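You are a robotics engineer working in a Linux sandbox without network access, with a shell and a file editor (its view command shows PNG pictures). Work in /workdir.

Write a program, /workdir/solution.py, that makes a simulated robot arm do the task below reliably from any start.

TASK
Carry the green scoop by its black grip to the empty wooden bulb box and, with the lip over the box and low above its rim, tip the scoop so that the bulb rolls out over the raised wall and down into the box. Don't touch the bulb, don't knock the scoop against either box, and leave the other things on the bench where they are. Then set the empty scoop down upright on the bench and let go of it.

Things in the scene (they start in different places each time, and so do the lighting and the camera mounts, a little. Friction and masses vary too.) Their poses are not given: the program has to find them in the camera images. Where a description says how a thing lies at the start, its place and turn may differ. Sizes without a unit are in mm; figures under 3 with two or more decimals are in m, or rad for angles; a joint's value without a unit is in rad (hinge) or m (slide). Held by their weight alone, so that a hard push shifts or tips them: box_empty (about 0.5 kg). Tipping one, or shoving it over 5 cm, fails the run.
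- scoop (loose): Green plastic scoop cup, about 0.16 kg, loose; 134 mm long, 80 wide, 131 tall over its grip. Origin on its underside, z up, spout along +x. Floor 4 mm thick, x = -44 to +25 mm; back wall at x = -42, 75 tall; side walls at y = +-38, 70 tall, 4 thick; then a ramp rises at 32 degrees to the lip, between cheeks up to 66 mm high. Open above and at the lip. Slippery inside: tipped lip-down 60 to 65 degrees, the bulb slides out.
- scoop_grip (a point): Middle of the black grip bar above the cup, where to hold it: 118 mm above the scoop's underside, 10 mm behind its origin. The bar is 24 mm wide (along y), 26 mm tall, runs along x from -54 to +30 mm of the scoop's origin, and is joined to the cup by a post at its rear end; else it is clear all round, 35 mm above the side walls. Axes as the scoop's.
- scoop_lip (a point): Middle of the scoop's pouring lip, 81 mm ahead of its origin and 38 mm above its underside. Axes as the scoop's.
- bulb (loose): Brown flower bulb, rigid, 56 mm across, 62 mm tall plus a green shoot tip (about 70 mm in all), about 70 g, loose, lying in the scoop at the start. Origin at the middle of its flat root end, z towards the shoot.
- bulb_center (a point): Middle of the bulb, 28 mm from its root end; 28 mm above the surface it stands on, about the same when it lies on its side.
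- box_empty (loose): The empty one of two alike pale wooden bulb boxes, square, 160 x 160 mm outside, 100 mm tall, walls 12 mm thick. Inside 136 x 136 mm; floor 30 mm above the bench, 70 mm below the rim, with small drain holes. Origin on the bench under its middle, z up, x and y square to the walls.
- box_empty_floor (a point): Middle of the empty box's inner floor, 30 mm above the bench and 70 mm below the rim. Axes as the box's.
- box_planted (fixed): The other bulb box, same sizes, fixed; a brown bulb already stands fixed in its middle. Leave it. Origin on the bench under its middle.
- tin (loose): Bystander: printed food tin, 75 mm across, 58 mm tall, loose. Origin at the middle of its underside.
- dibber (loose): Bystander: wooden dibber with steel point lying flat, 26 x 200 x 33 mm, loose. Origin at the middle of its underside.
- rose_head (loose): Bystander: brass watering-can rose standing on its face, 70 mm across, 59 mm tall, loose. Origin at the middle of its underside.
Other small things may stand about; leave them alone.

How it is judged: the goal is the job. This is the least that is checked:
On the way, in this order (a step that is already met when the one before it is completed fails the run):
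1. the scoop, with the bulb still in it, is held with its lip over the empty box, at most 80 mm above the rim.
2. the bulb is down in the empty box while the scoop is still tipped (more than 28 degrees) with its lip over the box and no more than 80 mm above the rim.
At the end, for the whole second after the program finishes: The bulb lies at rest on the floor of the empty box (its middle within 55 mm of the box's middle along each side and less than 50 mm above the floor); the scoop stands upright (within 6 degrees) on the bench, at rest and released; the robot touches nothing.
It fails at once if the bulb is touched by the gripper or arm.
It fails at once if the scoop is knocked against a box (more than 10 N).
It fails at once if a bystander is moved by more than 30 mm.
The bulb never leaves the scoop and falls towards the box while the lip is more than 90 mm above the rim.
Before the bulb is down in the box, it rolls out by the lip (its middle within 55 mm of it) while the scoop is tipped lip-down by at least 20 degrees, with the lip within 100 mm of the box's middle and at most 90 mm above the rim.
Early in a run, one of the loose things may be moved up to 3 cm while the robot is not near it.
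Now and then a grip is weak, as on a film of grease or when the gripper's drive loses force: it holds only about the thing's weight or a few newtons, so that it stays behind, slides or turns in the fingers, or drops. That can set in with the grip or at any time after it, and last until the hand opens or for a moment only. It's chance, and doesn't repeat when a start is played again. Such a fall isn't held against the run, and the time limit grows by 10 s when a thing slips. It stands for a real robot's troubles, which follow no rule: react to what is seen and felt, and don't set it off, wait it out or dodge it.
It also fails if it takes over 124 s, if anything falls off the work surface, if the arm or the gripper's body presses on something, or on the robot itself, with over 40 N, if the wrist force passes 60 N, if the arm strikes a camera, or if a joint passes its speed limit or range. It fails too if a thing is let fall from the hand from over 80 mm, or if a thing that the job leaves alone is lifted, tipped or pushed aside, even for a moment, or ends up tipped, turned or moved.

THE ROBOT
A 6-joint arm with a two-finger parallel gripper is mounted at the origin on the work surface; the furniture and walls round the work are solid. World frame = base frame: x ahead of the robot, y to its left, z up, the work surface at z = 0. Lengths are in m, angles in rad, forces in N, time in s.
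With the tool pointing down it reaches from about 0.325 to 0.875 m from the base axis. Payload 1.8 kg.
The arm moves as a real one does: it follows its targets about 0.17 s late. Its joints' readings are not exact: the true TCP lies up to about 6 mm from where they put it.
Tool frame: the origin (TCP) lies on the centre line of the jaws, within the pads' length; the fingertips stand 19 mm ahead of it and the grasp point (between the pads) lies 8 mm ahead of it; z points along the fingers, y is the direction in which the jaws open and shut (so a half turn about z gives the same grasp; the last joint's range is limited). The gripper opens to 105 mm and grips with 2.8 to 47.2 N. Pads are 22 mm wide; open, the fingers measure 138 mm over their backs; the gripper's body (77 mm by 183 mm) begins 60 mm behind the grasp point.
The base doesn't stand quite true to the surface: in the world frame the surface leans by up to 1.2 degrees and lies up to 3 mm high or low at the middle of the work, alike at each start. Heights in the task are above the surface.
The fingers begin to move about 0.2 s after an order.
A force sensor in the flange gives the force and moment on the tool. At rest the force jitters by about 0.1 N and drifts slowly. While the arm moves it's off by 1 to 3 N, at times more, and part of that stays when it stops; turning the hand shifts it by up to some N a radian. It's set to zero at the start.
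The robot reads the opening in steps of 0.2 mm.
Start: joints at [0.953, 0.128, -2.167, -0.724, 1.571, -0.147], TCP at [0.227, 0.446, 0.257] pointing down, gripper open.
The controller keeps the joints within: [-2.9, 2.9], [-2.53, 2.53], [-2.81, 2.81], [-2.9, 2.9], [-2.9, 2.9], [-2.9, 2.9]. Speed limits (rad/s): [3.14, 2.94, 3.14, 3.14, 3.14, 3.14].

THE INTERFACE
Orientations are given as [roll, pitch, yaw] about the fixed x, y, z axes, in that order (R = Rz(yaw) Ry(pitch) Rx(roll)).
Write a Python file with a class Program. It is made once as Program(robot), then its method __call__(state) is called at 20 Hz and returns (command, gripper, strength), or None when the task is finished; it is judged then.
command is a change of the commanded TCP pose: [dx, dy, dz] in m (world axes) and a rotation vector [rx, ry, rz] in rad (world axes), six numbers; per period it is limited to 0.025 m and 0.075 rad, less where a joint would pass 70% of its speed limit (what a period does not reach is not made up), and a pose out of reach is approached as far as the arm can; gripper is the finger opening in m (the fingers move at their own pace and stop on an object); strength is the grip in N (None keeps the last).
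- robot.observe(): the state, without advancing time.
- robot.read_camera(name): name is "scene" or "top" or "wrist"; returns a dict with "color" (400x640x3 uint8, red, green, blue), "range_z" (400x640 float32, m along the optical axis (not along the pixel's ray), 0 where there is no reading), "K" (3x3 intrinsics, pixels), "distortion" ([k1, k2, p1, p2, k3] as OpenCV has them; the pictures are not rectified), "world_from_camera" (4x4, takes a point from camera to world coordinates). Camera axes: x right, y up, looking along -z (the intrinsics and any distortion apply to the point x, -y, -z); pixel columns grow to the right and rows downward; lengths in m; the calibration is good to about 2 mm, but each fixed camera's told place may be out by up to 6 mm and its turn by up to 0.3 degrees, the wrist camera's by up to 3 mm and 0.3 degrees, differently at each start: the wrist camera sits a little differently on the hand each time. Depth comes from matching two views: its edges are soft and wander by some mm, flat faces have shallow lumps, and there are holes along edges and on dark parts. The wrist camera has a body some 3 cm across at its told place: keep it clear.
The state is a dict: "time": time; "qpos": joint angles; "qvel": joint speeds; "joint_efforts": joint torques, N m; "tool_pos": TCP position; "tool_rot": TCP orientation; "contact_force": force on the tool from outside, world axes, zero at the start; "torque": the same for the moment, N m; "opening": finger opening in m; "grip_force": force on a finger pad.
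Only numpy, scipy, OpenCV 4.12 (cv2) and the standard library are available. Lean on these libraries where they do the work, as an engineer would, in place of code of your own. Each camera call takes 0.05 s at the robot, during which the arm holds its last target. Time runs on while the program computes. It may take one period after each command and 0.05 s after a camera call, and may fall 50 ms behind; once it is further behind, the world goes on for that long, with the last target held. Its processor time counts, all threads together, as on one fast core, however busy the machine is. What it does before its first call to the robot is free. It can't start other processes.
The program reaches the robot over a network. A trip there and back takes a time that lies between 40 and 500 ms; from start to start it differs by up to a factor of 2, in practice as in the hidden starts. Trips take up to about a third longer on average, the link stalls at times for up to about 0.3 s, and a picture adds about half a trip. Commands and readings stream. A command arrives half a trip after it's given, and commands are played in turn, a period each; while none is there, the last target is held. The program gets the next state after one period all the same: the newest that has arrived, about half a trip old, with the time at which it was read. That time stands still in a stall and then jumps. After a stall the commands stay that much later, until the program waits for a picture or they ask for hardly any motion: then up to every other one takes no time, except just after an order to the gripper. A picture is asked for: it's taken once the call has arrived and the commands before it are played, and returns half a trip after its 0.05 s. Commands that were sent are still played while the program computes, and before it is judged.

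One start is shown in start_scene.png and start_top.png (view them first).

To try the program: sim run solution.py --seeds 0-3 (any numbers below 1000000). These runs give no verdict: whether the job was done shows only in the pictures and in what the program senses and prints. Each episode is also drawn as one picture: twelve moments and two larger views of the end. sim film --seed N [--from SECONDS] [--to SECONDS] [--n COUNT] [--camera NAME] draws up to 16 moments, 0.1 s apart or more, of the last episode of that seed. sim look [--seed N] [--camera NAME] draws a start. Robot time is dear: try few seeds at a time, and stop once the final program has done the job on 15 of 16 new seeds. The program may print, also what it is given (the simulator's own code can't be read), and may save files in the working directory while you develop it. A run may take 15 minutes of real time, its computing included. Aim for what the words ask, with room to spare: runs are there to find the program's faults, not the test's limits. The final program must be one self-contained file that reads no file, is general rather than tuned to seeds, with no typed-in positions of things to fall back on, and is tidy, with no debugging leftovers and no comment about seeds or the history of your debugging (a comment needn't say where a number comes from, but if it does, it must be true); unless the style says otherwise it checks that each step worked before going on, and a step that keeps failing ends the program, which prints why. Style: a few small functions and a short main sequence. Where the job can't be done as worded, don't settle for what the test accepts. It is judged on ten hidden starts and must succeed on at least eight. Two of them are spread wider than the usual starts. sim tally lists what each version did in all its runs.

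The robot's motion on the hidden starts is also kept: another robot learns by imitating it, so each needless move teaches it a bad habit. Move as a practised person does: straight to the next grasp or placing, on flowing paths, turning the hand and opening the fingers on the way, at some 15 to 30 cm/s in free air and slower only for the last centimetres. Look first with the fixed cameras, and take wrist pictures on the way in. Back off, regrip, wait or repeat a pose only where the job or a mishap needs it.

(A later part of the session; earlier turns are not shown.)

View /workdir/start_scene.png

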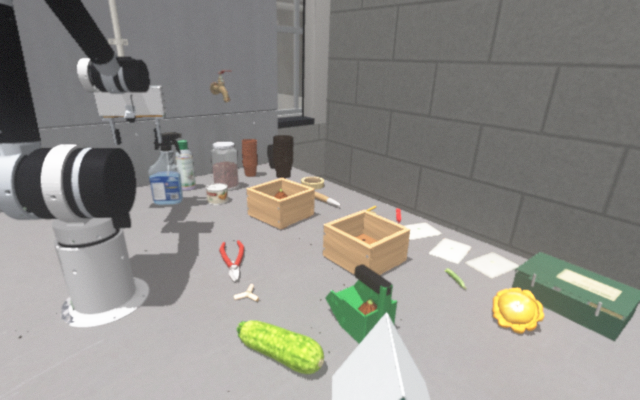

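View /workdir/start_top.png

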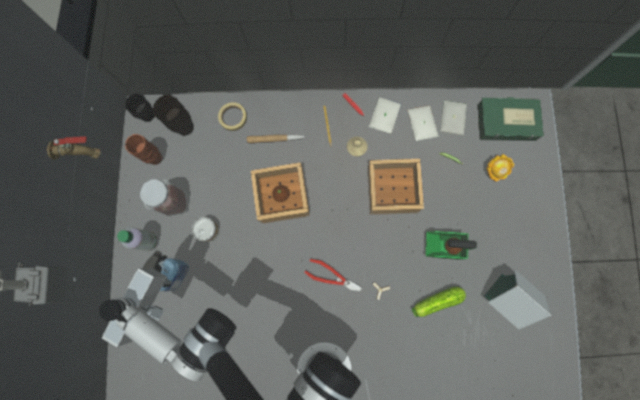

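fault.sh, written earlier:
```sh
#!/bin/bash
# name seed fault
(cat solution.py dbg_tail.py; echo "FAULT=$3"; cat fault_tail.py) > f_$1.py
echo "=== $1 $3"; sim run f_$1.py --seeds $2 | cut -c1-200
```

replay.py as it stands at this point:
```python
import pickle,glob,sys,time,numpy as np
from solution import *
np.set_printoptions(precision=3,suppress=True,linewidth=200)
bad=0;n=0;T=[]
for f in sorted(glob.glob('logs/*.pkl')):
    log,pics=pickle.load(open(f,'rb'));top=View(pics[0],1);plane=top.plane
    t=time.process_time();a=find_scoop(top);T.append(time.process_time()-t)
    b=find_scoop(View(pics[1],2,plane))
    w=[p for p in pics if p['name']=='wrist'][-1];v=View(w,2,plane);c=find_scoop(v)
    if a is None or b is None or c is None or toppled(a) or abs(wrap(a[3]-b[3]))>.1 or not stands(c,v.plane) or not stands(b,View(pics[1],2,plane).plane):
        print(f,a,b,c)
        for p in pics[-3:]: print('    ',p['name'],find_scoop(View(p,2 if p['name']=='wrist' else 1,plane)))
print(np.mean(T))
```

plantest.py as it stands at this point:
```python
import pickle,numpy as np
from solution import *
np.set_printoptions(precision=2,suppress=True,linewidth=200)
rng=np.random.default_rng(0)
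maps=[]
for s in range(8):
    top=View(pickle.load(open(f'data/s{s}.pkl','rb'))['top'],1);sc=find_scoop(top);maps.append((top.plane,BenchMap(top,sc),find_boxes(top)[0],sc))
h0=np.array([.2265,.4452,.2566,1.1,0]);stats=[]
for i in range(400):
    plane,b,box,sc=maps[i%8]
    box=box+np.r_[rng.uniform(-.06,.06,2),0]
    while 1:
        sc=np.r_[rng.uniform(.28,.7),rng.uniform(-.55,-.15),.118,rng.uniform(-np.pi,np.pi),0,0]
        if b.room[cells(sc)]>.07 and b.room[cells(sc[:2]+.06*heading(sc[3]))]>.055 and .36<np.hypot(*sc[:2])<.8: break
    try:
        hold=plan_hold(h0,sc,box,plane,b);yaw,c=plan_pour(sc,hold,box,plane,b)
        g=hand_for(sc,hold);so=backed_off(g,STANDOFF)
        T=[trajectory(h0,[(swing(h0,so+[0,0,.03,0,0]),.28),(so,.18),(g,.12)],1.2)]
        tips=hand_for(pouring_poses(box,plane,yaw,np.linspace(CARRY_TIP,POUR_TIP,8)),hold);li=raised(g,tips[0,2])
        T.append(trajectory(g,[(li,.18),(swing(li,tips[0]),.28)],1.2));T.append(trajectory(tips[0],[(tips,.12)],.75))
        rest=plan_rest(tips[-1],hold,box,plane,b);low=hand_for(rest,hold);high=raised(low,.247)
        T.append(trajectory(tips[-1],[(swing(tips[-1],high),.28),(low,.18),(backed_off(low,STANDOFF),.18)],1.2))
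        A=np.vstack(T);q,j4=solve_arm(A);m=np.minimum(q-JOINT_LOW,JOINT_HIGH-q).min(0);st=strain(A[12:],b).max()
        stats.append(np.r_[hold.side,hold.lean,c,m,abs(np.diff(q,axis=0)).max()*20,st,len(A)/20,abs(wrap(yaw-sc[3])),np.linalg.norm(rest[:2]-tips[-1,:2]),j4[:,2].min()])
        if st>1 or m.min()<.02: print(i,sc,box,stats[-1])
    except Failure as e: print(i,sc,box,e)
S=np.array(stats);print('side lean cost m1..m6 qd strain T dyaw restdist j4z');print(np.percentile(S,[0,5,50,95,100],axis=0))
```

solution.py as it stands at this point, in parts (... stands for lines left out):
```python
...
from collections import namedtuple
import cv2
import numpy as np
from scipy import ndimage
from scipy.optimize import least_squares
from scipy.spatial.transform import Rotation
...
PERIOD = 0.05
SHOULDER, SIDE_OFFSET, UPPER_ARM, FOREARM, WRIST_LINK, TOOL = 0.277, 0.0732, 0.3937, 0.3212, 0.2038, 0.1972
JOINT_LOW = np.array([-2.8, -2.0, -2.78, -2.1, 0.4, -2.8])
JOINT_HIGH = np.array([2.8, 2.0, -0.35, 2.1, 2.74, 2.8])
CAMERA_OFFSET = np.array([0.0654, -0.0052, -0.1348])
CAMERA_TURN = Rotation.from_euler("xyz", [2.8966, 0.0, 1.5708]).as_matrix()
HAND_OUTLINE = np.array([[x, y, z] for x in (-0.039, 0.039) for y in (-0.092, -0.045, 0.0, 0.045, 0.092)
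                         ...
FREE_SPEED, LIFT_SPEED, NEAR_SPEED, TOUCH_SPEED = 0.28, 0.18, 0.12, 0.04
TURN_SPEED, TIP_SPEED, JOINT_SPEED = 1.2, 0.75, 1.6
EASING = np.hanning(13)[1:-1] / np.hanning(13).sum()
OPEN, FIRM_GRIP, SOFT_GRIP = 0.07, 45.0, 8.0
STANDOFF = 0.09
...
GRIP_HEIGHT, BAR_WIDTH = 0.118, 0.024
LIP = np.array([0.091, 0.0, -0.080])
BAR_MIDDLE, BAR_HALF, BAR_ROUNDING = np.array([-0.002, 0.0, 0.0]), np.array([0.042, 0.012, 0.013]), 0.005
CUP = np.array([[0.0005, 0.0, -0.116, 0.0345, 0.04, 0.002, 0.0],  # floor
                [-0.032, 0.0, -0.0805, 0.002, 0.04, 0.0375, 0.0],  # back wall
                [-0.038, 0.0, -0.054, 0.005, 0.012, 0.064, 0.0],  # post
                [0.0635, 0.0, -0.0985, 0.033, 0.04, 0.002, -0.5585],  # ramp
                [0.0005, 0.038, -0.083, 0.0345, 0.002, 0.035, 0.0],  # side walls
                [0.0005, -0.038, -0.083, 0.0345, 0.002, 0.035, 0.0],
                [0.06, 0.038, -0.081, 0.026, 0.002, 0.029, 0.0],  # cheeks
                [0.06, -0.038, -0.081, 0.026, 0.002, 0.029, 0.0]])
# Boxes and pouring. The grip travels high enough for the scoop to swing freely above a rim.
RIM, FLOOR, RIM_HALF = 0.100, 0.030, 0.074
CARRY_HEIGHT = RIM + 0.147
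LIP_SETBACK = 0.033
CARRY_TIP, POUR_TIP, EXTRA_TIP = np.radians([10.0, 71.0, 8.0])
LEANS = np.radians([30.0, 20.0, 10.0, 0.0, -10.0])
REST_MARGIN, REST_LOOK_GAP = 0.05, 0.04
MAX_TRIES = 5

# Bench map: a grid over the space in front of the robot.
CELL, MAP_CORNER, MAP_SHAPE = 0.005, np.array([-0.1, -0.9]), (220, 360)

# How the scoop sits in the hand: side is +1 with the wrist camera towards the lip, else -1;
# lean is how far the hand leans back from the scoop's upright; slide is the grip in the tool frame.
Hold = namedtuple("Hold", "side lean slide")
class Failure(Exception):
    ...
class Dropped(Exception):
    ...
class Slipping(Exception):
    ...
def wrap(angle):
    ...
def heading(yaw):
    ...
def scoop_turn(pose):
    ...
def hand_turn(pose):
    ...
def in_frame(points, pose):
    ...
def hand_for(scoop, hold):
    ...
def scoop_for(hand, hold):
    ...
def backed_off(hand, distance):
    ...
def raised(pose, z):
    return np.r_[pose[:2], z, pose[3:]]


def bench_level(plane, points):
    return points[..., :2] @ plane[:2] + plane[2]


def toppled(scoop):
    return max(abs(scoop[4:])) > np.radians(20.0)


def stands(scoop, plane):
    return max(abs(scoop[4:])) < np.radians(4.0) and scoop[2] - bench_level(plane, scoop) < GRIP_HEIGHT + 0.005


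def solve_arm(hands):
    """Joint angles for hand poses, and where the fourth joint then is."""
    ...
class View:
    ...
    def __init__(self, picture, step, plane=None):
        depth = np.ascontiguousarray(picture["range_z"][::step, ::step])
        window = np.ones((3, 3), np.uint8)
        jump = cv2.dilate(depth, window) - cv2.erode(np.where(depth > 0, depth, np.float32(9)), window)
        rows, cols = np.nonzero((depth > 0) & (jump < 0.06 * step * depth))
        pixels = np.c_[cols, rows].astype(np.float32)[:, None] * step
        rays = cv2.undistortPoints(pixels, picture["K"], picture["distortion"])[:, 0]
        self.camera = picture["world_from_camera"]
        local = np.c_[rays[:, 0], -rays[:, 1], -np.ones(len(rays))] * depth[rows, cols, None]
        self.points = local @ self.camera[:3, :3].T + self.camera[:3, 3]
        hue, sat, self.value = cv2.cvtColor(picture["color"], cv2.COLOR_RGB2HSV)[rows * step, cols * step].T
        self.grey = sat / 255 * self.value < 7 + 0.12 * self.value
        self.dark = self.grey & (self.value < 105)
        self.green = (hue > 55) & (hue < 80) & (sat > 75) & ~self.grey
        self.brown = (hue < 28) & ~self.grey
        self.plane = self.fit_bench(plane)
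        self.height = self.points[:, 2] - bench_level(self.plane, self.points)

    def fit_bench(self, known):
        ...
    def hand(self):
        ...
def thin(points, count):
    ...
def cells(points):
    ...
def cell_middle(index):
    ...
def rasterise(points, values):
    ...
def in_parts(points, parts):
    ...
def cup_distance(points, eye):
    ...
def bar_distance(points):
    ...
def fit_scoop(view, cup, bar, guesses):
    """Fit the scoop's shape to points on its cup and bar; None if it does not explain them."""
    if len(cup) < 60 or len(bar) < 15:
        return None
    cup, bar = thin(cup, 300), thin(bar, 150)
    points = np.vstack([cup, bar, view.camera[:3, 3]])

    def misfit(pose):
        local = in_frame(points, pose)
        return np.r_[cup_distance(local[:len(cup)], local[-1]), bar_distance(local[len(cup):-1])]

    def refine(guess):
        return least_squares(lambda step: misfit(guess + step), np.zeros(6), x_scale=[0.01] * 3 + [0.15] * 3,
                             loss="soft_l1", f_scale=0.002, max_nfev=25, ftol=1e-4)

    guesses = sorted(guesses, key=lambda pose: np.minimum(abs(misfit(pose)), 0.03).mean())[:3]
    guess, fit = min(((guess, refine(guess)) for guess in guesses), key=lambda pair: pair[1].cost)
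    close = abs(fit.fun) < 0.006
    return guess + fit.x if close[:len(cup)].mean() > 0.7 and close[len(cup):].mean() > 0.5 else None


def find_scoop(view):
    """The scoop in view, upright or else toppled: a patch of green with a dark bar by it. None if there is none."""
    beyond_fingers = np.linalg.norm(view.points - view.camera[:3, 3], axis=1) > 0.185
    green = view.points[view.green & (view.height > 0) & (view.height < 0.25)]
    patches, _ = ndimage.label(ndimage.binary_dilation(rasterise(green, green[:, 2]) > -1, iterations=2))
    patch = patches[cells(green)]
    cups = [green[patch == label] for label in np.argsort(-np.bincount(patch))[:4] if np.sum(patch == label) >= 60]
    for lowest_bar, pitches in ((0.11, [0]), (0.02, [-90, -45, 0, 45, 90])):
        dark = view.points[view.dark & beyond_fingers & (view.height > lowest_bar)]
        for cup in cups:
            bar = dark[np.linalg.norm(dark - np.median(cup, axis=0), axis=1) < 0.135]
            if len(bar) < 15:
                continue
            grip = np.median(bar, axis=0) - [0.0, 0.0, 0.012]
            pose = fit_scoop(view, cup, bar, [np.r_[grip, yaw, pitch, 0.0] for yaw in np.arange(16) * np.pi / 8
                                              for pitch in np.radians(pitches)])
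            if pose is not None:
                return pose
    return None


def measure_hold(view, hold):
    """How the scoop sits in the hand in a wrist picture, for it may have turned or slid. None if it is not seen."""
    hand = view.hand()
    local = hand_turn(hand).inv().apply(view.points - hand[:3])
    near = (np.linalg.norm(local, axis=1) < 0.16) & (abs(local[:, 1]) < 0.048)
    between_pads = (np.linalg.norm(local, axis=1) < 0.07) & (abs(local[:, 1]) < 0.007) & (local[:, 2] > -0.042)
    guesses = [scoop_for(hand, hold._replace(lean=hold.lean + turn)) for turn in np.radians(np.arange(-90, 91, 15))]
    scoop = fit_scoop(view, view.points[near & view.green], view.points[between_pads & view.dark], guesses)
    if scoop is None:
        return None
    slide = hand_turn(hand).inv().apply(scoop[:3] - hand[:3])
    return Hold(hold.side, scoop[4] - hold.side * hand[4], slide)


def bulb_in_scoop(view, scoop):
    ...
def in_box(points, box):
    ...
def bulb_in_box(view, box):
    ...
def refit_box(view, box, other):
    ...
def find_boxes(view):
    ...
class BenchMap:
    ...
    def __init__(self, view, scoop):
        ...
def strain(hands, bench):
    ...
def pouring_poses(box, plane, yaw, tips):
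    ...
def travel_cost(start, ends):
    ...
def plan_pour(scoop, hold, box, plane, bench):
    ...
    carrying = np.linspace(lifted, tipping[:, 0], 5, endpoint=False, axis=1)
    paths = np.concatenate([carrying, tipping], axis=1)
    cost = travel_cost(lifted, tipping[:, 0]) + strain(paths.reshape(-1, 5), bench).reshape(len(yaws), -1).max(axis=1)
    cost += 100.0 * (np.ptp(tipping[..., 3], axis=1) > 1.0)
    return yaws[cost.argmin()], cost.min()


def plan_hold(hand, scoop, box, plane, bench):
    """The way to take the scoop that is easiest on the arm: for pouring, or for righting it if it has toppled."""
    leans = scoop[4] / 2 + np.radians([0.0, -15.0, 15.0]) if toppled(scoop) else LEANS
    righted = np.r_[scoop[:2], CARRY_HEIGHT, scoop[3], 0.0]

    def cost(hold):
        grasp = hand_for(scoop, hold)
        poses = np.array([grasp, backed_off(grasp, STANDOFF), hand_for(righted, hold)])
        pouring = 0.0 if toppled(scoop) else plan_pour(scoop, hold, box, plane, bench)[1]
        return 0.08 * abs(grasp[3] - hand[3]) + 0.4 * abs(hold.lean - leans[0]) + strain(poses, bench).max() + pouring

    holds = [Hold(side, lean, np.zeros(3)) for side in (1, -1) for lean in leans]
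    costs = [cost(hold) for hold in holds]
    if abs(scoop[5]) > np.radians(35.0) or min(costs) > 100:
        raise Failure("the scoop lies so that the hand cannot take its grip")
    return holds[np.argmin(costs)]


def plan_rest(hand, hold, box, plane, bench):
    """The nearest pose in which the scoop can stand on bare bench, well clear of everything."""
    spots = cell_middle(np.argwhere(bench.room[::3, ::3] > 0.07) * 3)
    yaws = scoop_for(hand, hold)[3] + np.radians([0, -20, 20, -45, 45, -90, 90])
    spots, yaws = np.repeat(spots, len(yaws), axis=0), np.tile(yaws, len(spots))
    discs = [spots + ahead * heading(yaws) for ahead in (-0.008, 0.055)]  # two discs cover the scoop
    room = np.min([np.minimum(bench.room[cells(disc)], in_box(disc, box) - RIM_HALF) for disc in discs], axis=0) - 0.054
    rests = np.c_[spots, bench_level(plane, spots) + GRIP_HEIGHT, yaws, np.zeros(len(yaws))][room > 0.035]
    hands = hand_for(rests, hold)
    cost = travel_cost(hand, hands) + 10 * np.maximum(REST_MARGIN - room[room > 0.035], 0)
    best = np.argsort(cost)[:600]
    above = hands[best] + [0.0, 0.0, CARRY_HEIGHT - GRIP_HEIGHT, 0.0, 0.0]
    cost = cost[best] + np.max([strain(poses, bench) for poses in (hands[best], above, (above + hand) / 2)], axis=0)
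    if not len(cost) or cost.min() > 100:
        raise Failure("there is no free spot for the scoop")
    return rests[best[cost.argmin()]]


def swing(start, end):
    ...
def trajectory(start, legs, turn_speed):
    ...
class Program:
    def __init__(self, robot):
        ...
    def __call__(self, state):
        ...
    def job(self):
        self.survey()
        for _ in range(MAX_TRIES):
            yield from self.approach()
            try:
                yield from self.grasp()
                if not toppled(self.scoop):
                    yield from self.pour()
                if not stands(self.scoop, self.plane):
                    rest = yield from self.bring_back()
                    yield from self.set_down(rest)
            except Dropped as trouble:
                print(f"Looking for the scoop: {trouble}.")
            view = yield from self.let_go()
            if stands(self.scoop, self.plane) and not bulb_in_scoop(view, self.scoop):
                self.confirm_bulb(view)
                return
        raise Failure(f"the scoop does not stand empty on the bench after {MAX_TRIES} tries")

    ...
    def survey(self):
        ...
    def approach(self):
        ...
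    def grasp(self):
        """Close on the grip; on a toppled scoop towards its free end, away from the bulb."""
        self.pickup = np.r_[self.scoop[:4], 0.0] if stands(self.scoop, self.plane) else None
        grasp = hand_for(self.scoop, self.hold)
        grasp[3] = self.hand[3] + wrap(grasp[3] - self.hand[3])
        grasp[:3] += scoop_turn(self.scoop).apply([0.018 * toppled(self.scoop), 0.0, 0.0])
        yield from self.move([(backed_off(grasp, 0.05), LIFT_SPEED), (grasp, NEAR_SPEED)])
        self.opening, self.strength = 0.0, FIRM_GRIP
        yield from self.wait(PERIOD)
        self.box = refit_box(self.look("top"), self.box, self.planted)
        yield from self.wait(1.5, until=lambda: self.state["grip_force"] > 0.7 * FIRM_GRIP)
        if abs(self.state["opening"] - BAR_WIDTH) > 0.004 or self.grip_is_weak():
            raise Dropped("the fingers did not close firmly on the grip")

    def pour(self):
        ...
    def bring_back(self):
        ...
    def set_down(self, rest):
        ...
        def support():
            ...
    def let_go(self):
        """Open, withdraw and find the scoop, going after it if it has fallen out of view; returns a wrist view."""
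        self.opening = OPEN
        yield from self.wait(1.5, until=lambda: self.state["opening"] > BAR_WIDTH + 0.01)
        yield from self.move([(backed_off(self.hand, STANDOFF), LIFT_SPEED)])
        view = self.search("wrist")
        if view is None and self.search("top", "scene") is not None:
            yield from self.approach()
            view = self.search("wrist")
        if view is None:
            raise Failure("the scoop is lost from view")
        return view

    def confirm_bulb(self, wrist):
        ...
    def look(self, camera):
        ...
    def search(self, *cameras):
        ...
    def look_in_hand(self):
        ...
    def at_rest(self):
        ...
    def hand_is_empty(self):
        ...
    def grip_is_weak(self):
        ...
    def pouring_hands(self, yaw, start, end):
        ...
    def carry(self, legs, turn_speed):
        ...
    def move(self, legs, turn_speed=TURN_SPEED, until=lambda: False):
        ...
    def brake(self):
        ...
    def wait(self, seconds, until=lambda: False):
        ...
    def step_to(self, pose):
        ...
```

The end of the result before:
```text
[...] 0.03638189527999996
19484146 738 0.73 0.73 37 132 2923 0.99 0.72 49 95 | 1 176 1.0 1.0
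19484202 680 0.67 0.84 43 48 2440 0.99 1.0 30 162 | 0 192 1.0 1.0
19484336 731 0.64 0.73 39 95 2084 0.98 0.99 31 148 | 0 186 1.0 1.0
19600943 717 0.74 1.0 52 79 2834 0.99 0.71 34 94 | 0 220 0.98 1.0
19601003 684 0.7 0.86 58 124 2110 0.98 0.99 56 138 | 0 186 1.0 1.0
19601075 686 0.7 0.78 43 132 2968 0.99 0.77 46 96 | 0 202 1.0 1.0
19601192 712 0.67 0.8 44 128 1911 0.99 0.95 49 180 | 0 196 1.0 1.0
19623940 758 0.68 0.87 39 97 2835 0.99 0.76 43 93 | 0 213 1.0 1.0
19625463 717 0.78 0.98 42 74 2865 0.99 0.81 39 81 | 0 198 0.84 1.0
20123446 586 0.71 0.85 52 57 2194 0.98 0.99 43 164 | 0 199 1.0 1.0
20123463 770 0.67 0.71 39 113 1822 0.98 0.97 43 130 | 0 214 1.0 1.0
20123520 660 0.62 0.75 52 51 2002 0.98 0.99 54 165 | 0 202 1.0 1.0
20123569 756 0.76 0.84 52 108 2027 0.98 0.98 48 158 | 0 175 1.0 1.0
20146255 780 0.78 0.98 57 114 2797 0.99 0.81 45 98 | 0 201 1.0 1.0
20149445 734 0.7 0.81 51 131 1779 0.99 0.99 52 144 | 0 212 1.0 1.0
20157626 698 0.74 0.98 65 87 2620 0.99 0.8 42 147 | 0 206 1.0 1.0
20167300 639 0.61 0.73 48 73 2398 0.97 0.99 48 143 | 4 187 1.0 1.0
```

```bash
cd /workdir; sed -i 's/    close = abs(fit.fun) < 0.006/    close = abs(fit.fun) < 0.005 + 0.003 * np.linalg.norm(guess[:3] - view.camera[:3, 3])/' solution.py; OMP_NUM_THREADS=1 python3 replay.py | grep -c logs
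(./fault.sh a 2 "('grasp',28,'drop',5)"; ./fault.sh b 3 "('check1',1,'drop',5)"; ./fault.sh c 7 "('check2',1,'drop',10)"; ./fault.sh d 6 "('check2',24,'drop',5)") | sed 's/ lvl.* F/ F/; s/box \[[^]]*\]//'
```

```text
4
=== a ('grasp',28,'drop',5)
seed 2: ran (13.82 s, 0.32 s of it while the program computed)
  peaks (forces smoothed over 0.04 s; joint_speed as a share of its limit): {'wrist_N': 5.27, 'joint_speed': 0.24}
  printed:
    log 20608411_2216
    5.2 approach scoop [ 0.362 -0.452  0.115  5.57  -0.003  0.005] hold (1, 0.349, array([0., 0., 0.]))  F [-3.3 -0.6 -0. ] 0 0.0699
    7.2 grasp scoop [ 0.362 -0.452  0.115  5.57  -0.003  0.005] hold (1, 0.349, array([0., 0., 0.]))  F [-3.9 -0.3  2.5] 45 0.0237
    FAULT at 8.5917
    9.9 check scoop [ 0.362 -0.452  0.115  5.57  -0.003  0.005] hold (1, 0.349, array([0., 0., 0.]))  F [-2.8 -0.3 -0.5] 0 0.0004
    9.9 pour scoop [ 0.362 -0.452  0.115  5.57  -0.003  0.005] hold (1, 0.349, array([0., 0., 0.]))  F [-2.8 -0.3 -0.5] 0 0.0004
    Looking for the scoop: it has left the fingers.
    12.3 let_go scoop [ 0.291 -0.117  0.042 -0.416 -1.578 -0.34 ] hold (1, 0.349, array([0., 0., 0.]))  F [-3.  -0.7 -0.2] 0 0.0699
    12.3 approach scoop [ 0.291 -0.117  0.042 -0.416 -1.578 -0.34 ] hold (1, 0.349, array([0., 0., 0.]))  F [-3.  -0.7 -0.2] 0 0.0699
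    Stopped: the scoop lies so that the hand cannot take its grip.
seed 2 drawn, picture: /workdir/pics/film_36_2.png
1 run
=== b ('check1',1,'drop',5)
seed 3: ran (14.56 s, 0.36 s of it while the program computed)
  peaks (forces smoothed over 0.04 s; joint_speed as a share of its limit): {'wrist_N': 6.74, 'joint_speed': 0.35}
  printed:
    log 20629641_2239
    4.8 approach scoop [ 0.392 -0.321  0.118  6.378 -0.002  0.003] hold (1, 0.349, array([0., 0., 0.]))  F [ 0.3 -1.4  0.5] 0 0.0699
    6.8 grasp scoop [ 0.392 -0.321  0.118  6.378 -0.002  0.003] hold (1, 0.349, array([0., 0., 0.]))  F [ 0.  -1.5  1.5] 45 0.0237
    9.4 check scoop [ 0.444 -0.09   0.244  0.267  0.174  0.   ] hold (1, 0.353, array([-0.001, -0.   ,  0.002]))  F [ 0.1 -1.5 -2.5] 45 0.0237
    FAULT at 9.45
    10.7 check scoop [ 0.444 -0.09   0.244  0.267  0.174  0.   ] hold (1, 0.353, array([-0.001, -0.   ,  0.002]))  F [ 0.7 -1.5 -0.4] 0 0.0004
    10.7 pour scoop [ 0.444 -0.09   0.244  0.267  0.174  0.   ] hold (1, 0.353, array([-0.001, -0.   ,  0.002]))  F [ 0.7 -1.5 -0.4] 0 0.0004
    Looking for the scoop: it has left the fingers.
    13.0 let_go scoop [ 0.273 -0.122  0.044  0.24  -1.569  0.038] hold (1, 0.353, array([-0.001, -0.   ,  0.002]))  F [ 0.5 -1.1 -1. ] 0 0.0699
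    13.0 approach scoop [ 0.273 -0.122  0.044  0.24  -1.569  0.038] hold (1, 0.353, array([-0.001, -0.   ,  0.002]))  F [ 0.5 -1.1 -1. ] 0 0.0699
    Stopped: the scoop lies so that the hand cannot take its grip.
seed 3 drawn, picture: /workdir/pics/film_37_3.png
1 run
=== c ('check2',1,'drop',10)
seed 7: ran (18.71 s, 0.37 s of it while the program computed)
  peaks (forces smoothed over 0.04 s; joint_speed as a share of its limit): {'wrist_N': 3.55, 'joint_speed': 0.39}
  printed:
    log 20650227_2262
    5.1 approach scoop [ 0.631 -0.282  0.117  2.031 -0.01  -0.006] hold (-1, 0.524, array([0., 0., 0.]))  F [-2.9 -4.7 -1.4] 0 0.0699
    7.2 grasp scoop [ 0.631 -0.282  0.117  2.031 -0.01  -0.006] hold (-1, 0.524, array([0., 0., 0.]))  F [-2.  -4.5 -3. ] 45 0.0237
    9.7 check scoop [ 0.57  -0.092  0.25   2.035  0.169  0.   ] hold (-1, 0.521, array([ 0.001, -0.001,  0.   ]))  F [-2.6 -4.8 -3. ] 45 0.0237
    12.6 check scoop [0.516 0.018 0.247 2.03  1.223 0.   ] hold (-1, 0.513, array([ 0.001, -0.   ,  0.   ]))  F [-3.7 -2.2 -0.4] 45 0.0237
    12.6 pour scoop [0.516 0.018 0.247 2.03  1.223 0.   ] hold (-1, 0.513, array([ 0.001, -0.   ,  0.   ]))  F [-3.7 -2.2 -0.4] 45 0.0237
    FAULT at 12.675
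    14.7 check scoop [0.516 0.018 0.247 2.03  1.223 0.   ] hold (-1, 0.513, array([ 0.001, -0.   ,  0.   ]))  F [-2.7 -4.7 -1.8] 0 0.0004
    14.7 bring_back scoop [0.516 0.018 0.247 2.03  1.223 0.   ] hold (-1, 0.513, array([ 0.001, -0.   ,  0.   ]))  F [-2.7 -4.7 -1.8] 0 0.0004
    Looking for the scoop: it has left the fingers.
    17.1 let_go scoop [0.476 0.068 0.137 2.998 1.293 0.67 ] hold (-1, 0.513, array([ 0.001, -0.   ,  0.   ]))  F [-2.6 -5.3 -1.7] 0 0.0699
    17.1 approach scoop [0.476 0.068 0.137 2.998 1.293 0.67 ] hold (-1, 0.513, array([ 0.001, -0.   ,  0.   ]))  F [-2.6 -5.3 -1.7] 0 0.0699
    Stopped: the scoop lies so that the hand cannot take its grip.
seed 7 drawn, picture: /workdir/pics/film_38_7.png
1 run
=== d ('check2',24,'drop',5)
seed 6: ran (20.78 s, 0.44 s of it while the program computed)
  peaks (forces smoothed over 0.04 s; joint_speed as a share of its limit): {'wrist_N': 4.12, 'joint_speed': 0.38}
  printed:
    log 20679218_2285
    5.0 approach scoop [ 0.436 -0.365  0.118  1.844 -0.011 -0.018] hold (-1, 0.524, array([0., 0., 0.]))  F [-1.  -6.6 -2. ] 0 0.0699
    7.1 grasp scoop [ 0.436 -0.365  0.118  1.844 -0.011 -0.018] hold (-1, 0.524, array([0., 0., 0.]))  F [-0.9 -6.9 -4.3] 45 0.0237
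    10.8 check scoop [0.665 0.1   0.247 1.846 0.173 0.   ] hold (-1, 0.525, array([0.001, 0.001, 0.001]))  F [-1.  -7.7 -4.1] 45 0.0237
    13.3 check scoop [0.641 0.221 0.249 1.839 1.214 0.   ] hold (-1, 0.519, array([0.   , 0.002, 0.001]))  F [-0.2 -8.7  1.6] 45 0.0237
    13.3 pour scoop [0.641 0.221 0.249 1.839 1.214 0.   ] hold (-1, 0.519, array([0.   , 0.002, 0.001]))  F [-0.2 -8.7  1.6] 45 0.0237
    FAULT at 14.6
    16.0 check scoop [0.641 0.221 0.249 1.839 1.214 0.   ] hold (-1, 0.519, array([0.   , 0.002, 0.001]))  F [-0.6 -6.8 -1.6] 0 0.0004
    16.0 bring_back scoop [0.641 0.221 0.249 1.839 1.214 0.   ] hold (-1, 0.519, array([0.   , 0.002, 0.001]))  F [-0.6 -6.8 -1.6] 0 0.0004
    Looking for the scoop: it has left the fingers.
    19.2 approach scoop [0.321 0.143 0.018 3.499 1.904 0.53 ] hold (-1, 0.519, array([0.   , 0.002, 0.001]))  F [-0.6 -7.2 -2. ] 0 0.0699
    19.2 let_go scoop [0.321 0.143 0.018 3.499 1.904 0.53 ] hold (-1, 0.519, array([0.   , 0.002, 0.001]))  F [-0.6 -7.2 -2. ] 0 0.0699
    Stopped: the scoop lies so that the hand cannot take its grip.
seed 6 drawn, picture: /workdir/pics/film_39_6.png
1 run
```

```bash
cd /workdir; (./fault.sh a 12 "('check1',1,'drop',6)"; ./fault.sh b 4 "('check1',1,'drop',6)"; ./fault.sh c 11 "('grasp',26,'drop',6)" ) | sed 's/ lvl.* F/ F/; s/box \[[^]]*\]//'
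```

```text
=== a ('check1',1,'drop',6)
seed 12: ran (28.2 s, 0.52 s of it while the program computed)
  peaks (forces smoothed over 0.04 s; joint_speed as a share of its limit): {'wrist_N': 7.05, 'joint_speed': 0.36}
  printed:
    log 20721964_2324
    4.8 approach scoop [ 0.378 -0.339  0.118  1.29  -0.009 -0.001] hold (1, 0.524, array([0., 0., 0.]))  F [-0.1  0.6 -0.2] 0 0.0699
    6.7 grasp scoop [ 0.378 -0.339  0.118  1.29  -0.009 -0.001] hold (1, 0.524, array([0., 0., 0.]))  F [-0.4 -0.3 -0.1] 45 0.0237
    9.9 check scoop [0.553 0.031 0.249 1.291 0.174 0.   ] hold (1, 0.53, array([-0.002, -0.   ,  0.001]))  F [-0.5 -0.3 -2.2] 45 0.0237
    FAULT at 9.95
    11.1 check scoop [0.553 0.031 0.249 1.291 0.174 0.   ] hold (1, 0.53, array([-0.002, -0.   ,  0.001]))  F [0.2 0.3 0.4] 0 0.0004
    11.1 pour scoop [0.553 0.031 0.249 1.291 0.174 0.   ] hold (1, 0.53, array([-0.002, -0.   ,  0.001]))  F [0.2 0.3 0.4] 0 0.0004
    Looking for the scoop: it has left the fingers.
    13.3 let_go scoop [ 0.564  0.019  0.211  1.486  0.227 -0.01 ] hold (1, 0.53, array([-0.002, -0.   ,  0.001]))  F [-0.3  0.3 -0.2] 0 0.0699
    14.8 approach scoop [ 0.564  0.019  0.212  1.488  0.224 -0.013] hold (1, 0.524, array([0., 0., 0.]))  F [ 0.2 -0.2  0.2] 0 0.0699
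    16.8 grasp scoop [ 0.564  0.019  0.212  1.488  0.224 -0.013] hold (1, 0.524, array([0., 0., 0.]))  F [ 0.2 -0.9  0.3] 45 0.0237
    18.0 check scoop [0.575 0.028 0.244 1.487 0.183 0.   ] hold (1, 0.527, array([-0.001, -0.   ,  0.001]))  F [-0.2 -0.3 -1.8] 45 0.0237
    20.4 check scoop [0.586 0.151 0.254 1.483 1.214 0.   ] hold (1, 0.527, array([-0.002, -0.001,  0.001]))  F [-0.1 -0.8 -0.6] 45 0.0237
    20.4 pour scoop [0.586 0.151 0.254 1.483 1.214 0.   ] hold (1, 0.527, array([-0.002, -0.001,  0.001]))  F [-0.1 -0.8 -0.6] 45 0.0237
    22.9 check scoop [ 0.652  0.352  0.163  1.495 -0.     0.   ] hold (1, 0.527, array([-0.002, -0.001,  0.001]))  F [-0.   0.2 -1.3] 45 0.0237
    22.9 bring_back scoop [ 0.652  0.352  0.163  1.495 -0.     0.   ] hold (1, 0.527, array([-0.002, -0.001,  0.001]))  F [-0.   0.2 -1.3] 45 0.0237
    24.2 set_down scoop [ 0.652  0.352  0.163  1.495 -0.     0.   ] hold (1, 0.527, array([-0.002, -0.001,  0.001]))  F [-1.3  0.6  3. ] 8 0.0239
    26.3 let_go scoop [ 0.653  0.349  0.118  1.486 -0.004  0.002] hold (1, 0.527, array([-0.002, -0.001,  0.001]))  F [-0.  -0.4  0. ] 0 0.0699
    Done: the bulb is in the box and the scoop stands on the bench.
seed 12 drawn, picture: /workdir/pics/film_40_12.png
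1 run
=== b ('check1',1,'drop',6)
seed 4: ran (17.75 s, 0.64 s of it while the program computed)
  peaks (forces smoothed over 0.04 s; joint_speed as a share of its limit): {'wrist_N': 3.96, 'joint_speed': 0.21}
  printed:
    log 20761290_2347
    4.6 approach scoop [ 0.538 -0.334  0.113  3.893 -0.002 -0.008] hold (-1, 0.524, array([0., 0., 0.]))  F [0.6 2.3 1.4] 0 0.0699
    6.5 grasp scoop [ 0.538 -0.334  0.113  3.893 -0.002 -0.008] hold (-1, 0.524, array([0., 0., 0.]))  F [ 2.2  2.2 -0.6] 45 0.0237
    9.2 check scoop [ 0.668 -0.076  0.242  3.892  0.168  0.   ] hold (-1, 0.518, array([0.   , 0.001, 0.001]))  F [ 0.6  2.2 -1.4] 45 0.0237
    FAULT at 9.2667
    10.3 check scoop [ 0.668 -0.076  0.242  3.892  0.168  0.   ] hold (-1, 0.518, array([0.   , 0.001, 0.001]))  F [-0.1  1.3  0.7] 0 0.0004
    10.3 pour scoop [ 0.668 -0.076  0.242  3.892  0.168  0.   ] hold (-1, 0.518, array([0.   , 0.001, 0.001]))  F [-0.1  1.3  0.7] 0 0.0004
    Looking for the scoop: it has left the fingers.
    16.2 approach scoop None hold (1, 0.0, array([0., 0., 0.]))  F [-1.   0.9  0.1] 0 0.0699
    16.2 let_go scoop None hold (1, 0.0, array([0., 0., 0.]))  F [-1.   0.9  0.1] 0 0.0699
    Stopped: the scoop is not in front of the hand.
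seed 4 drawn, picture: /workdir/pics/film_41_4.png
1 run
=== c ('grasp',26,'drop',6)
seed 11: ran (14.45 s, 0.32 s of it while the program computed)
  peaks (forces smoothed over 0.04 s; joint_speed as a share of its limit): {'wrist_N': 5.75, 'joint_speed': 0.26}
  printed:
    log 20787486_2369
    5.0 approach scoop [ 0.511 -0.32   0.114  0.883 -0.004 -0.008] hold (1, 0.524, array([0., 0., 0.]))  F [-1.8 -1.6 -1.6] 0 0.0699
    7.1 grasp scoop [ 0.511 -0.32   0.114  0.883 -0.004 -0.008] hold (1, 0.524, array([0., 0., 0.]))  F [-2.3 -1.4 -0.4] 45 0.0237
    FAULT at 8.3667
    9.8 check scoop [ 0.511 -0.32   0.114  0.883 -0.004 -0.008] hold (1, 0.524, array([0., 0., 0.]))  F [ 0.4 -1.2 -0.6] 0 0.0004
    9.8 pour scoop [ 0.511 -0.32   0.114  0.883 -0.004 -0.008] hold (1, 0.524, array([0., 0., 0.]))  F [ 0.4 -1.2 -0.6] 0 0.0004
    Looking for the scoop: it has left the fingers.
    12.9 approach scoop [ 0.287 -0.192  0.141  2.968  1.41   0.162] hold (1, 0.524, array([0., 0., 0.]))  F [ 0.2 -1.3 -0.8] 0 0.0699
    12.9 let_go scoop [ 0.287 -0.192  0.141  2.968  1.41   0.162] hold (1, 0.524, array([0., 0., 0.]))  F [ 0.2 -1.3 -0.8] 0 0.0699
    Stopped: the scoop lies so that the hand cannot take its grip.
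seed 11 drawn, picture: /workdir/pics/film_42_11.png
1 run
```

```bash
cd /workdir; python3 -c "
import cv2,numpy as np
cv2.imwrite('m.png',np.vstack([cv2.imread('pics/film_%s.png'%n)[450:] for n in ('41_4','42_11')]))"
```

View /workdir/m.png

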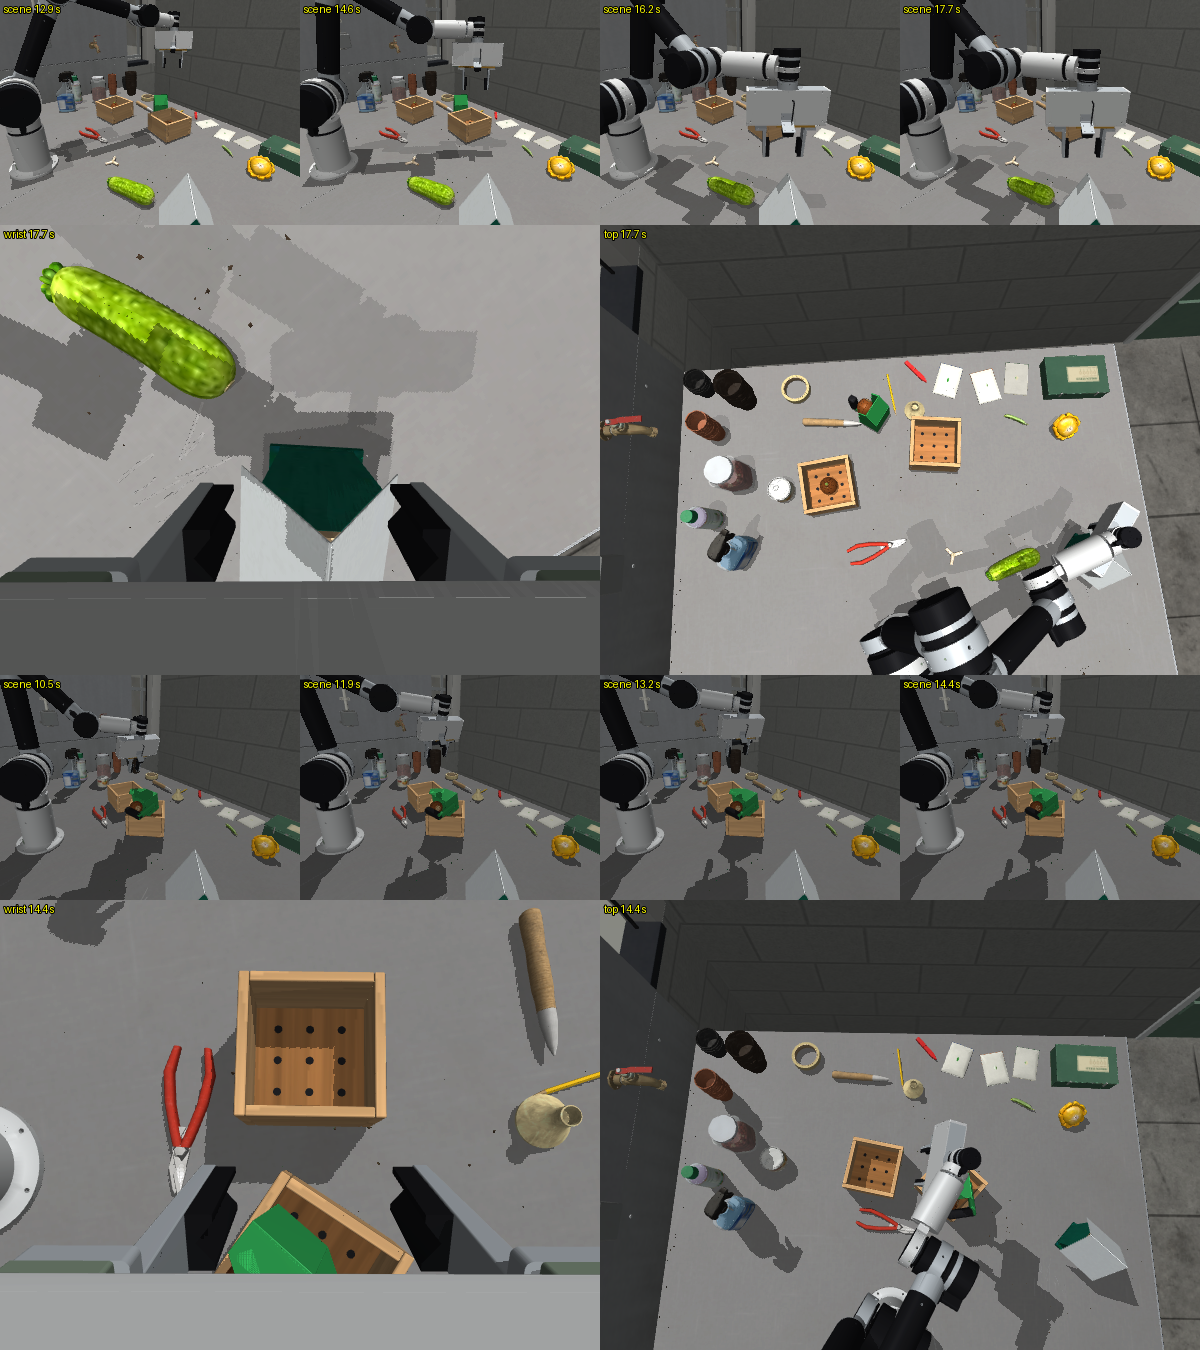

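```bash
cd /workdir; python3 - <<'E'
s=open('solution.py').read()
def rep(a,b):
    global s
    assert a in s,a
    s=s.replace(a,b)
rep("(hue > 55) & (hue < 80) & (sat > 75)","(hue > 57) & (hue < 75) & (sat > 80)")
a=s.index("def find_scoop");b=s.index("def measure_hold")
s=s[:a]+'''def find_scoop(view):
    """The scoop, more or less upright: a bright patch of green with a dark bar above it. None if there is none."""
    chosen = view.green & (view.height > 0) & (view.height < 0.25)
    green = view.points[chosen]
    beyond_fingers = np.linalg.norm(view.points - view.camera[:3, 3], axis=1) > 0.185
    dark = view.points[view.dark & beyond_fingers & (view.height > 0.11)]
    patches, _ = ndimage.label(ndimage.binary_dilation(rasterise(green, green[:, 2]) > -1, iterations=2))
    patch = patches[cells(green)]
    for label in np.argsort(-np.bincount(patch, weights=view.greenness[chosen]))[:2]:
        cup = green[patch == label]
        if len(cup) < 60 or np.ptp(cup[:, :2], axis=0).min() < 0.06:
            continue
        bar = dark[np.linalg.norm(dark - np.median(cup, axis=0), axis=1) < 0.135]
        if len(bar) < 15:
            continue
        grip = np.median(bar, axis=0) - [0.0, 0.0, 0.012]
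        pose = fit_scoop(view, cup, bar, [np.r_[grip, yaw, 0.0, 0.0] for yaw in np.arange(16) * np.pi / 8])
        if pose is not None and abs(pose[4]) < np.radians(35.0) and abs(pose[5]) < np.radians(20.0):
            return pose
    return None


'''+s[b:]
rep("""        self.grey = sat / 255 * self.value < 7 + 0.12 * self.value
""","""        self.chroma = sat / 255 * self.value
        self.grey = self.chroma < 7 + 0.12 * self.value
""")
rep("view.greenness","view.chroma")
rep('''def toppled(scoop):
    return max(abs(scoop[4:])) > np.radians(20.0)


''','')
a=s.index("def plan_hold");b=s.index("def plan_rest")
s=s[:a]+'''def plan_hold(hand, scoop, box, plane, bench):
    """The way to take the scoop that makes the whole job easiest on the arm."""
    def cost(hold):
        grasp = hand_for(scoop, hold)
        return (0.08 * abs(grasp[3] - hand[3]) + 0.4 * abs(hold.lean - LEANS[0])
                + strain(np.array([grasp, backed_off(grasp, STANDOFF)]), bench).max()
                + plan_pour(scoop, hold, box, plane, bench)[1])

    holds = [Hold(side, lean, np.zeros(3)) for side in (1, -1) for lean in LEANS]
    costs = [cost(hold) for hold in holds]
    if min(costs) > IMPOSSIBLE:
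        raise Failure("there is no way to hold the scoop and pour within the arm's reach")
    return holds[np.argmin(costs)]


'''+s[b:]
s=s.replace("100.0 * (","IMPOSSIBLE * (").replace("cost.min() > 100:","cost.min() > IMPOSSIBLE:")
rep("MAX_TRIES = 5","IMPOSSIBLE = 100.0  # the planning cost of a pose that cannot be taken\nMAX_TRIES = 4")
rep('''                if not toppled(self.scoop):
                    yield from self.pour()
''','''                yield from self.pour()
''')
rep('''"""Close on the grip; on a toppled scoop towards its free end, away from the bulb."""''','''"""Close on the grip, and check on the box while the fingers move."""''')
rep('''        grasp[:3] += scoop_turn(self.scoop).apply([0.018 * toppled(self.scoop), 0.0, 0.0])
''','')
rep("the scoop is lost from view","the scoop is not seen upright anywhere; it may have toppled")
open('solution.py','w').write(s)
E
OMP_NUM_THREADS=1 python3 replay.py | grep logs
cat > t3.py <<'E'
import pickle,glob,numpy as np,cv2
from solution import *
np.set_printoptions(precision=2,suppress=True,linewidth=200)
seen=set()
for f in sorted(glob.glob('logs/*.pkl')):
    log,pics=pickle.load(open(f,'rb'));top=View(pics[0],1);k=tuple(pics[0]['world_from_camera'][:3,3].round(4))
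    for p in pics[1:]:
        if p['name']!='wrist':
            sc=find_scoop(View(p,1,top.plane))
            if sc is not None and (sc[0]<.3 or sc[1]<-.5): print('  odd',f,p['name'],sc)
    if k in seen: continue
    seen.add(k);sc=find_scoop(top)
    ch=top.green&(top.height>0)&(top.height<.25);g=top.points[ch]
    patches,_=ndimage.label(ndimage.binary_dilation(rasterise(g,g[:,2])>-1,iterations=2));pa=patches[cells(g)];w=np.bincount(pa,weights=top.chroma[ch])
    o=np.argsort(-w)[:3];cup=g[pa==o[0]];L=in_frame(cup,sc);d=cup_distance(L,in_frame(top.camera[:3,3][None],sc)[0])
    P=in_frame(top.points,sc)
    hsv=cv2.cvtColor(pics[0]['color'],cv2.COLOR_RGB2HSV);m=(hsv[...,1]>110)&(hsv[...,0]>55)&(hsv[...,0]<85);m[:,:380]=0;m[280:]=0;m[:140]=0
    print(f[5:13],w[o].round(),[g[pa==i].mean(0)[:2] for i in o],(d<.009).mean().round(2),np.percentile(hsv[m][:,0],[5,95]))
E
python3 t3.py; sed -i 's/plan_rest(tips\[-1\],hold,box/plan_rest(tips[-1],hold,box/' plantest.py; OMP_NUM_THREADS=1 python3 plantest.py
```

```text
19484146 [43374. 23635.  5600.] [array([ 0.55, -0.34]), array([ 0.79, -0.6 ]), array([0.4 , 0.58])] 0.91 [63. 79.]
19484202 [47907. 20387.  5918.] [array([ 0.43, -0.27]), array([ 0.8 , -0.61]), array([0.41, 0.58])] 0.92 [66. 70.]
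19484336 [45477. 27100.  6201.] [array([ 0.39, -0.47]), array([ 0.81, -0.6 ]), array([0.41, 0.58])] 0.89 [65.7 70. ]
19600943 [39050.  4955.   499.] [array([ 0.43, -0.33]), array([0.41, 0.58]), array([ 0.85, -0.58])] 0.95 [66. 70.]
19601003 [49894. 10785.  4886.] [array([ 0.43, -0.32]), array([ 0.8 , -0.61]), array([0.41, 0.57])] 0.88 [66.   70.55]
19601075 [45729. 20349.  6282.] [array([ 0.5 , -0.36]), array([ 0.79, -0.61]), array([0.41, 0.58])] 0.88 [65. 71.]
19601192 [46940. 12648.  5576.] [array([ 0.54, -0.44]), array([ 0.8 , -0.62]), array([0.41, 0.58])] 0.87 [66. 72.]
19623940 [49223. 17553.  5454.] [array([ 0.62, -0.25]), array([ 0.8 , -0.61]), array([0.41, 0.58])] 0.94 [66. 73.]
19625463 [57781.  6486.  6324.] [array([ 0.56, -0.3 ]), array([0.41, 0.58]), array([ 0.79, -0.61])] 0.96 [65. 82.]
20123446 [35361. 15878.  5394.] [array([ 0.48, -0.37]), array([ 0.79, -0.6 ]), array([0.41, 0.58])] 0.92 [66. 83.]
20123463 [45799. 19221.  5577.] [array([ 0.52, -0.29]), array([ 0.79, -0.61]), array([0.4 , 0.58])] 0.88 [66. 72.]
20123520 [46969. 20182.  5637.] [array([ 0.57, -0.3 ]), array([ 0.81, -0.61]), array([0.42, 0.58])] 0.89 [65. 71.]
20123569 [56354. 18968.  5753.] [array([ 0.39, -0.3 ]), array([ 0.8, -0.6]), array([0.41, 0.58])] 0.91 [68. 71.]
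20146255 [46896.  5703.  5095.] [array([ 0.39, -0.4 ]), array([ 0.82, -0.61]), array([0.41, 0.58])] 0.95 [67. 70.]
20149445 [56398. 15997.  5979.] [array([ 0.46, -0.27]), array([ 0.8, -0.6]), array([0.4 , 0.58])] 0.88 [65. 69.]
20157626 [42122.  6010.  3299.] [array([ 0.55, -0.37]), array([0.41, 0.58]), array([ 0.82, -0.6 ])] 0.95 [66. 69.]
20167300 [41879. 22697.  5547.] [array([ 0.43, -0.38]), array([ 0.8 , -0.62]), array([0.4 , 0.57])] 0.9 [66. 71.]
133 [ 0.34 -0.53  0.12  2.08  0.    0.  ] [0.43 0.12 0.09] there is no way to hold the scoop and pour within the arm's reach
302 [ 0.38 -0.41  0.12 -1.57  0.    0.  ] [ 0.56  0.21 -0.05] [ -1.     0.35   0.8    1.85   1.26   0.18   0.38   0.43   0.32   1.45 101.87  13.05   0.52   0.23   0.25]
side lean cost m1..m6 qd strain T dyaw restdist j4z
[[ -1.    -0.17   0.07   1.49   0.95   0.03   0.17   0.08   0.22   1.06   0.    10.25   0.     0.17   0.19]
 [ -1.     0.17   0.19   1.65   1.03   0.18   0.3    0.38   0.34   1.13   0.    10.8    0.     0.18   0.21]
 [ -1.     0.52   0.41   1.85   1.2    0.23   0.62   0.53   1.35   1.47   0.12  11.9    0.17   0.23   0.3 ]
 [  1.     0.52   0.7    1.85   1.4    0.45   1.14   0.71   1.86   1.61   0.42  13.05   1.57   0.29   0.36]
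 [  1.     0.52   1.31   1.85   1.54   0.55   1.37   1.1    2.41   1.65 101.87  13.9    2.62   0.32   0.39]]
Traceback (most recent call last):
  File "/workdir/replay.py", line 10, in <module>
    if a is None or b is None or c is None or toppled(a) or abs(wrap(a[3]-b[3]))>.1 or not stands(c,v.plane) or not stands(b,View(pics[1],2,plane).plane):
                                              ^^^^^^^
NameError: name 'toppled' is not defined
```

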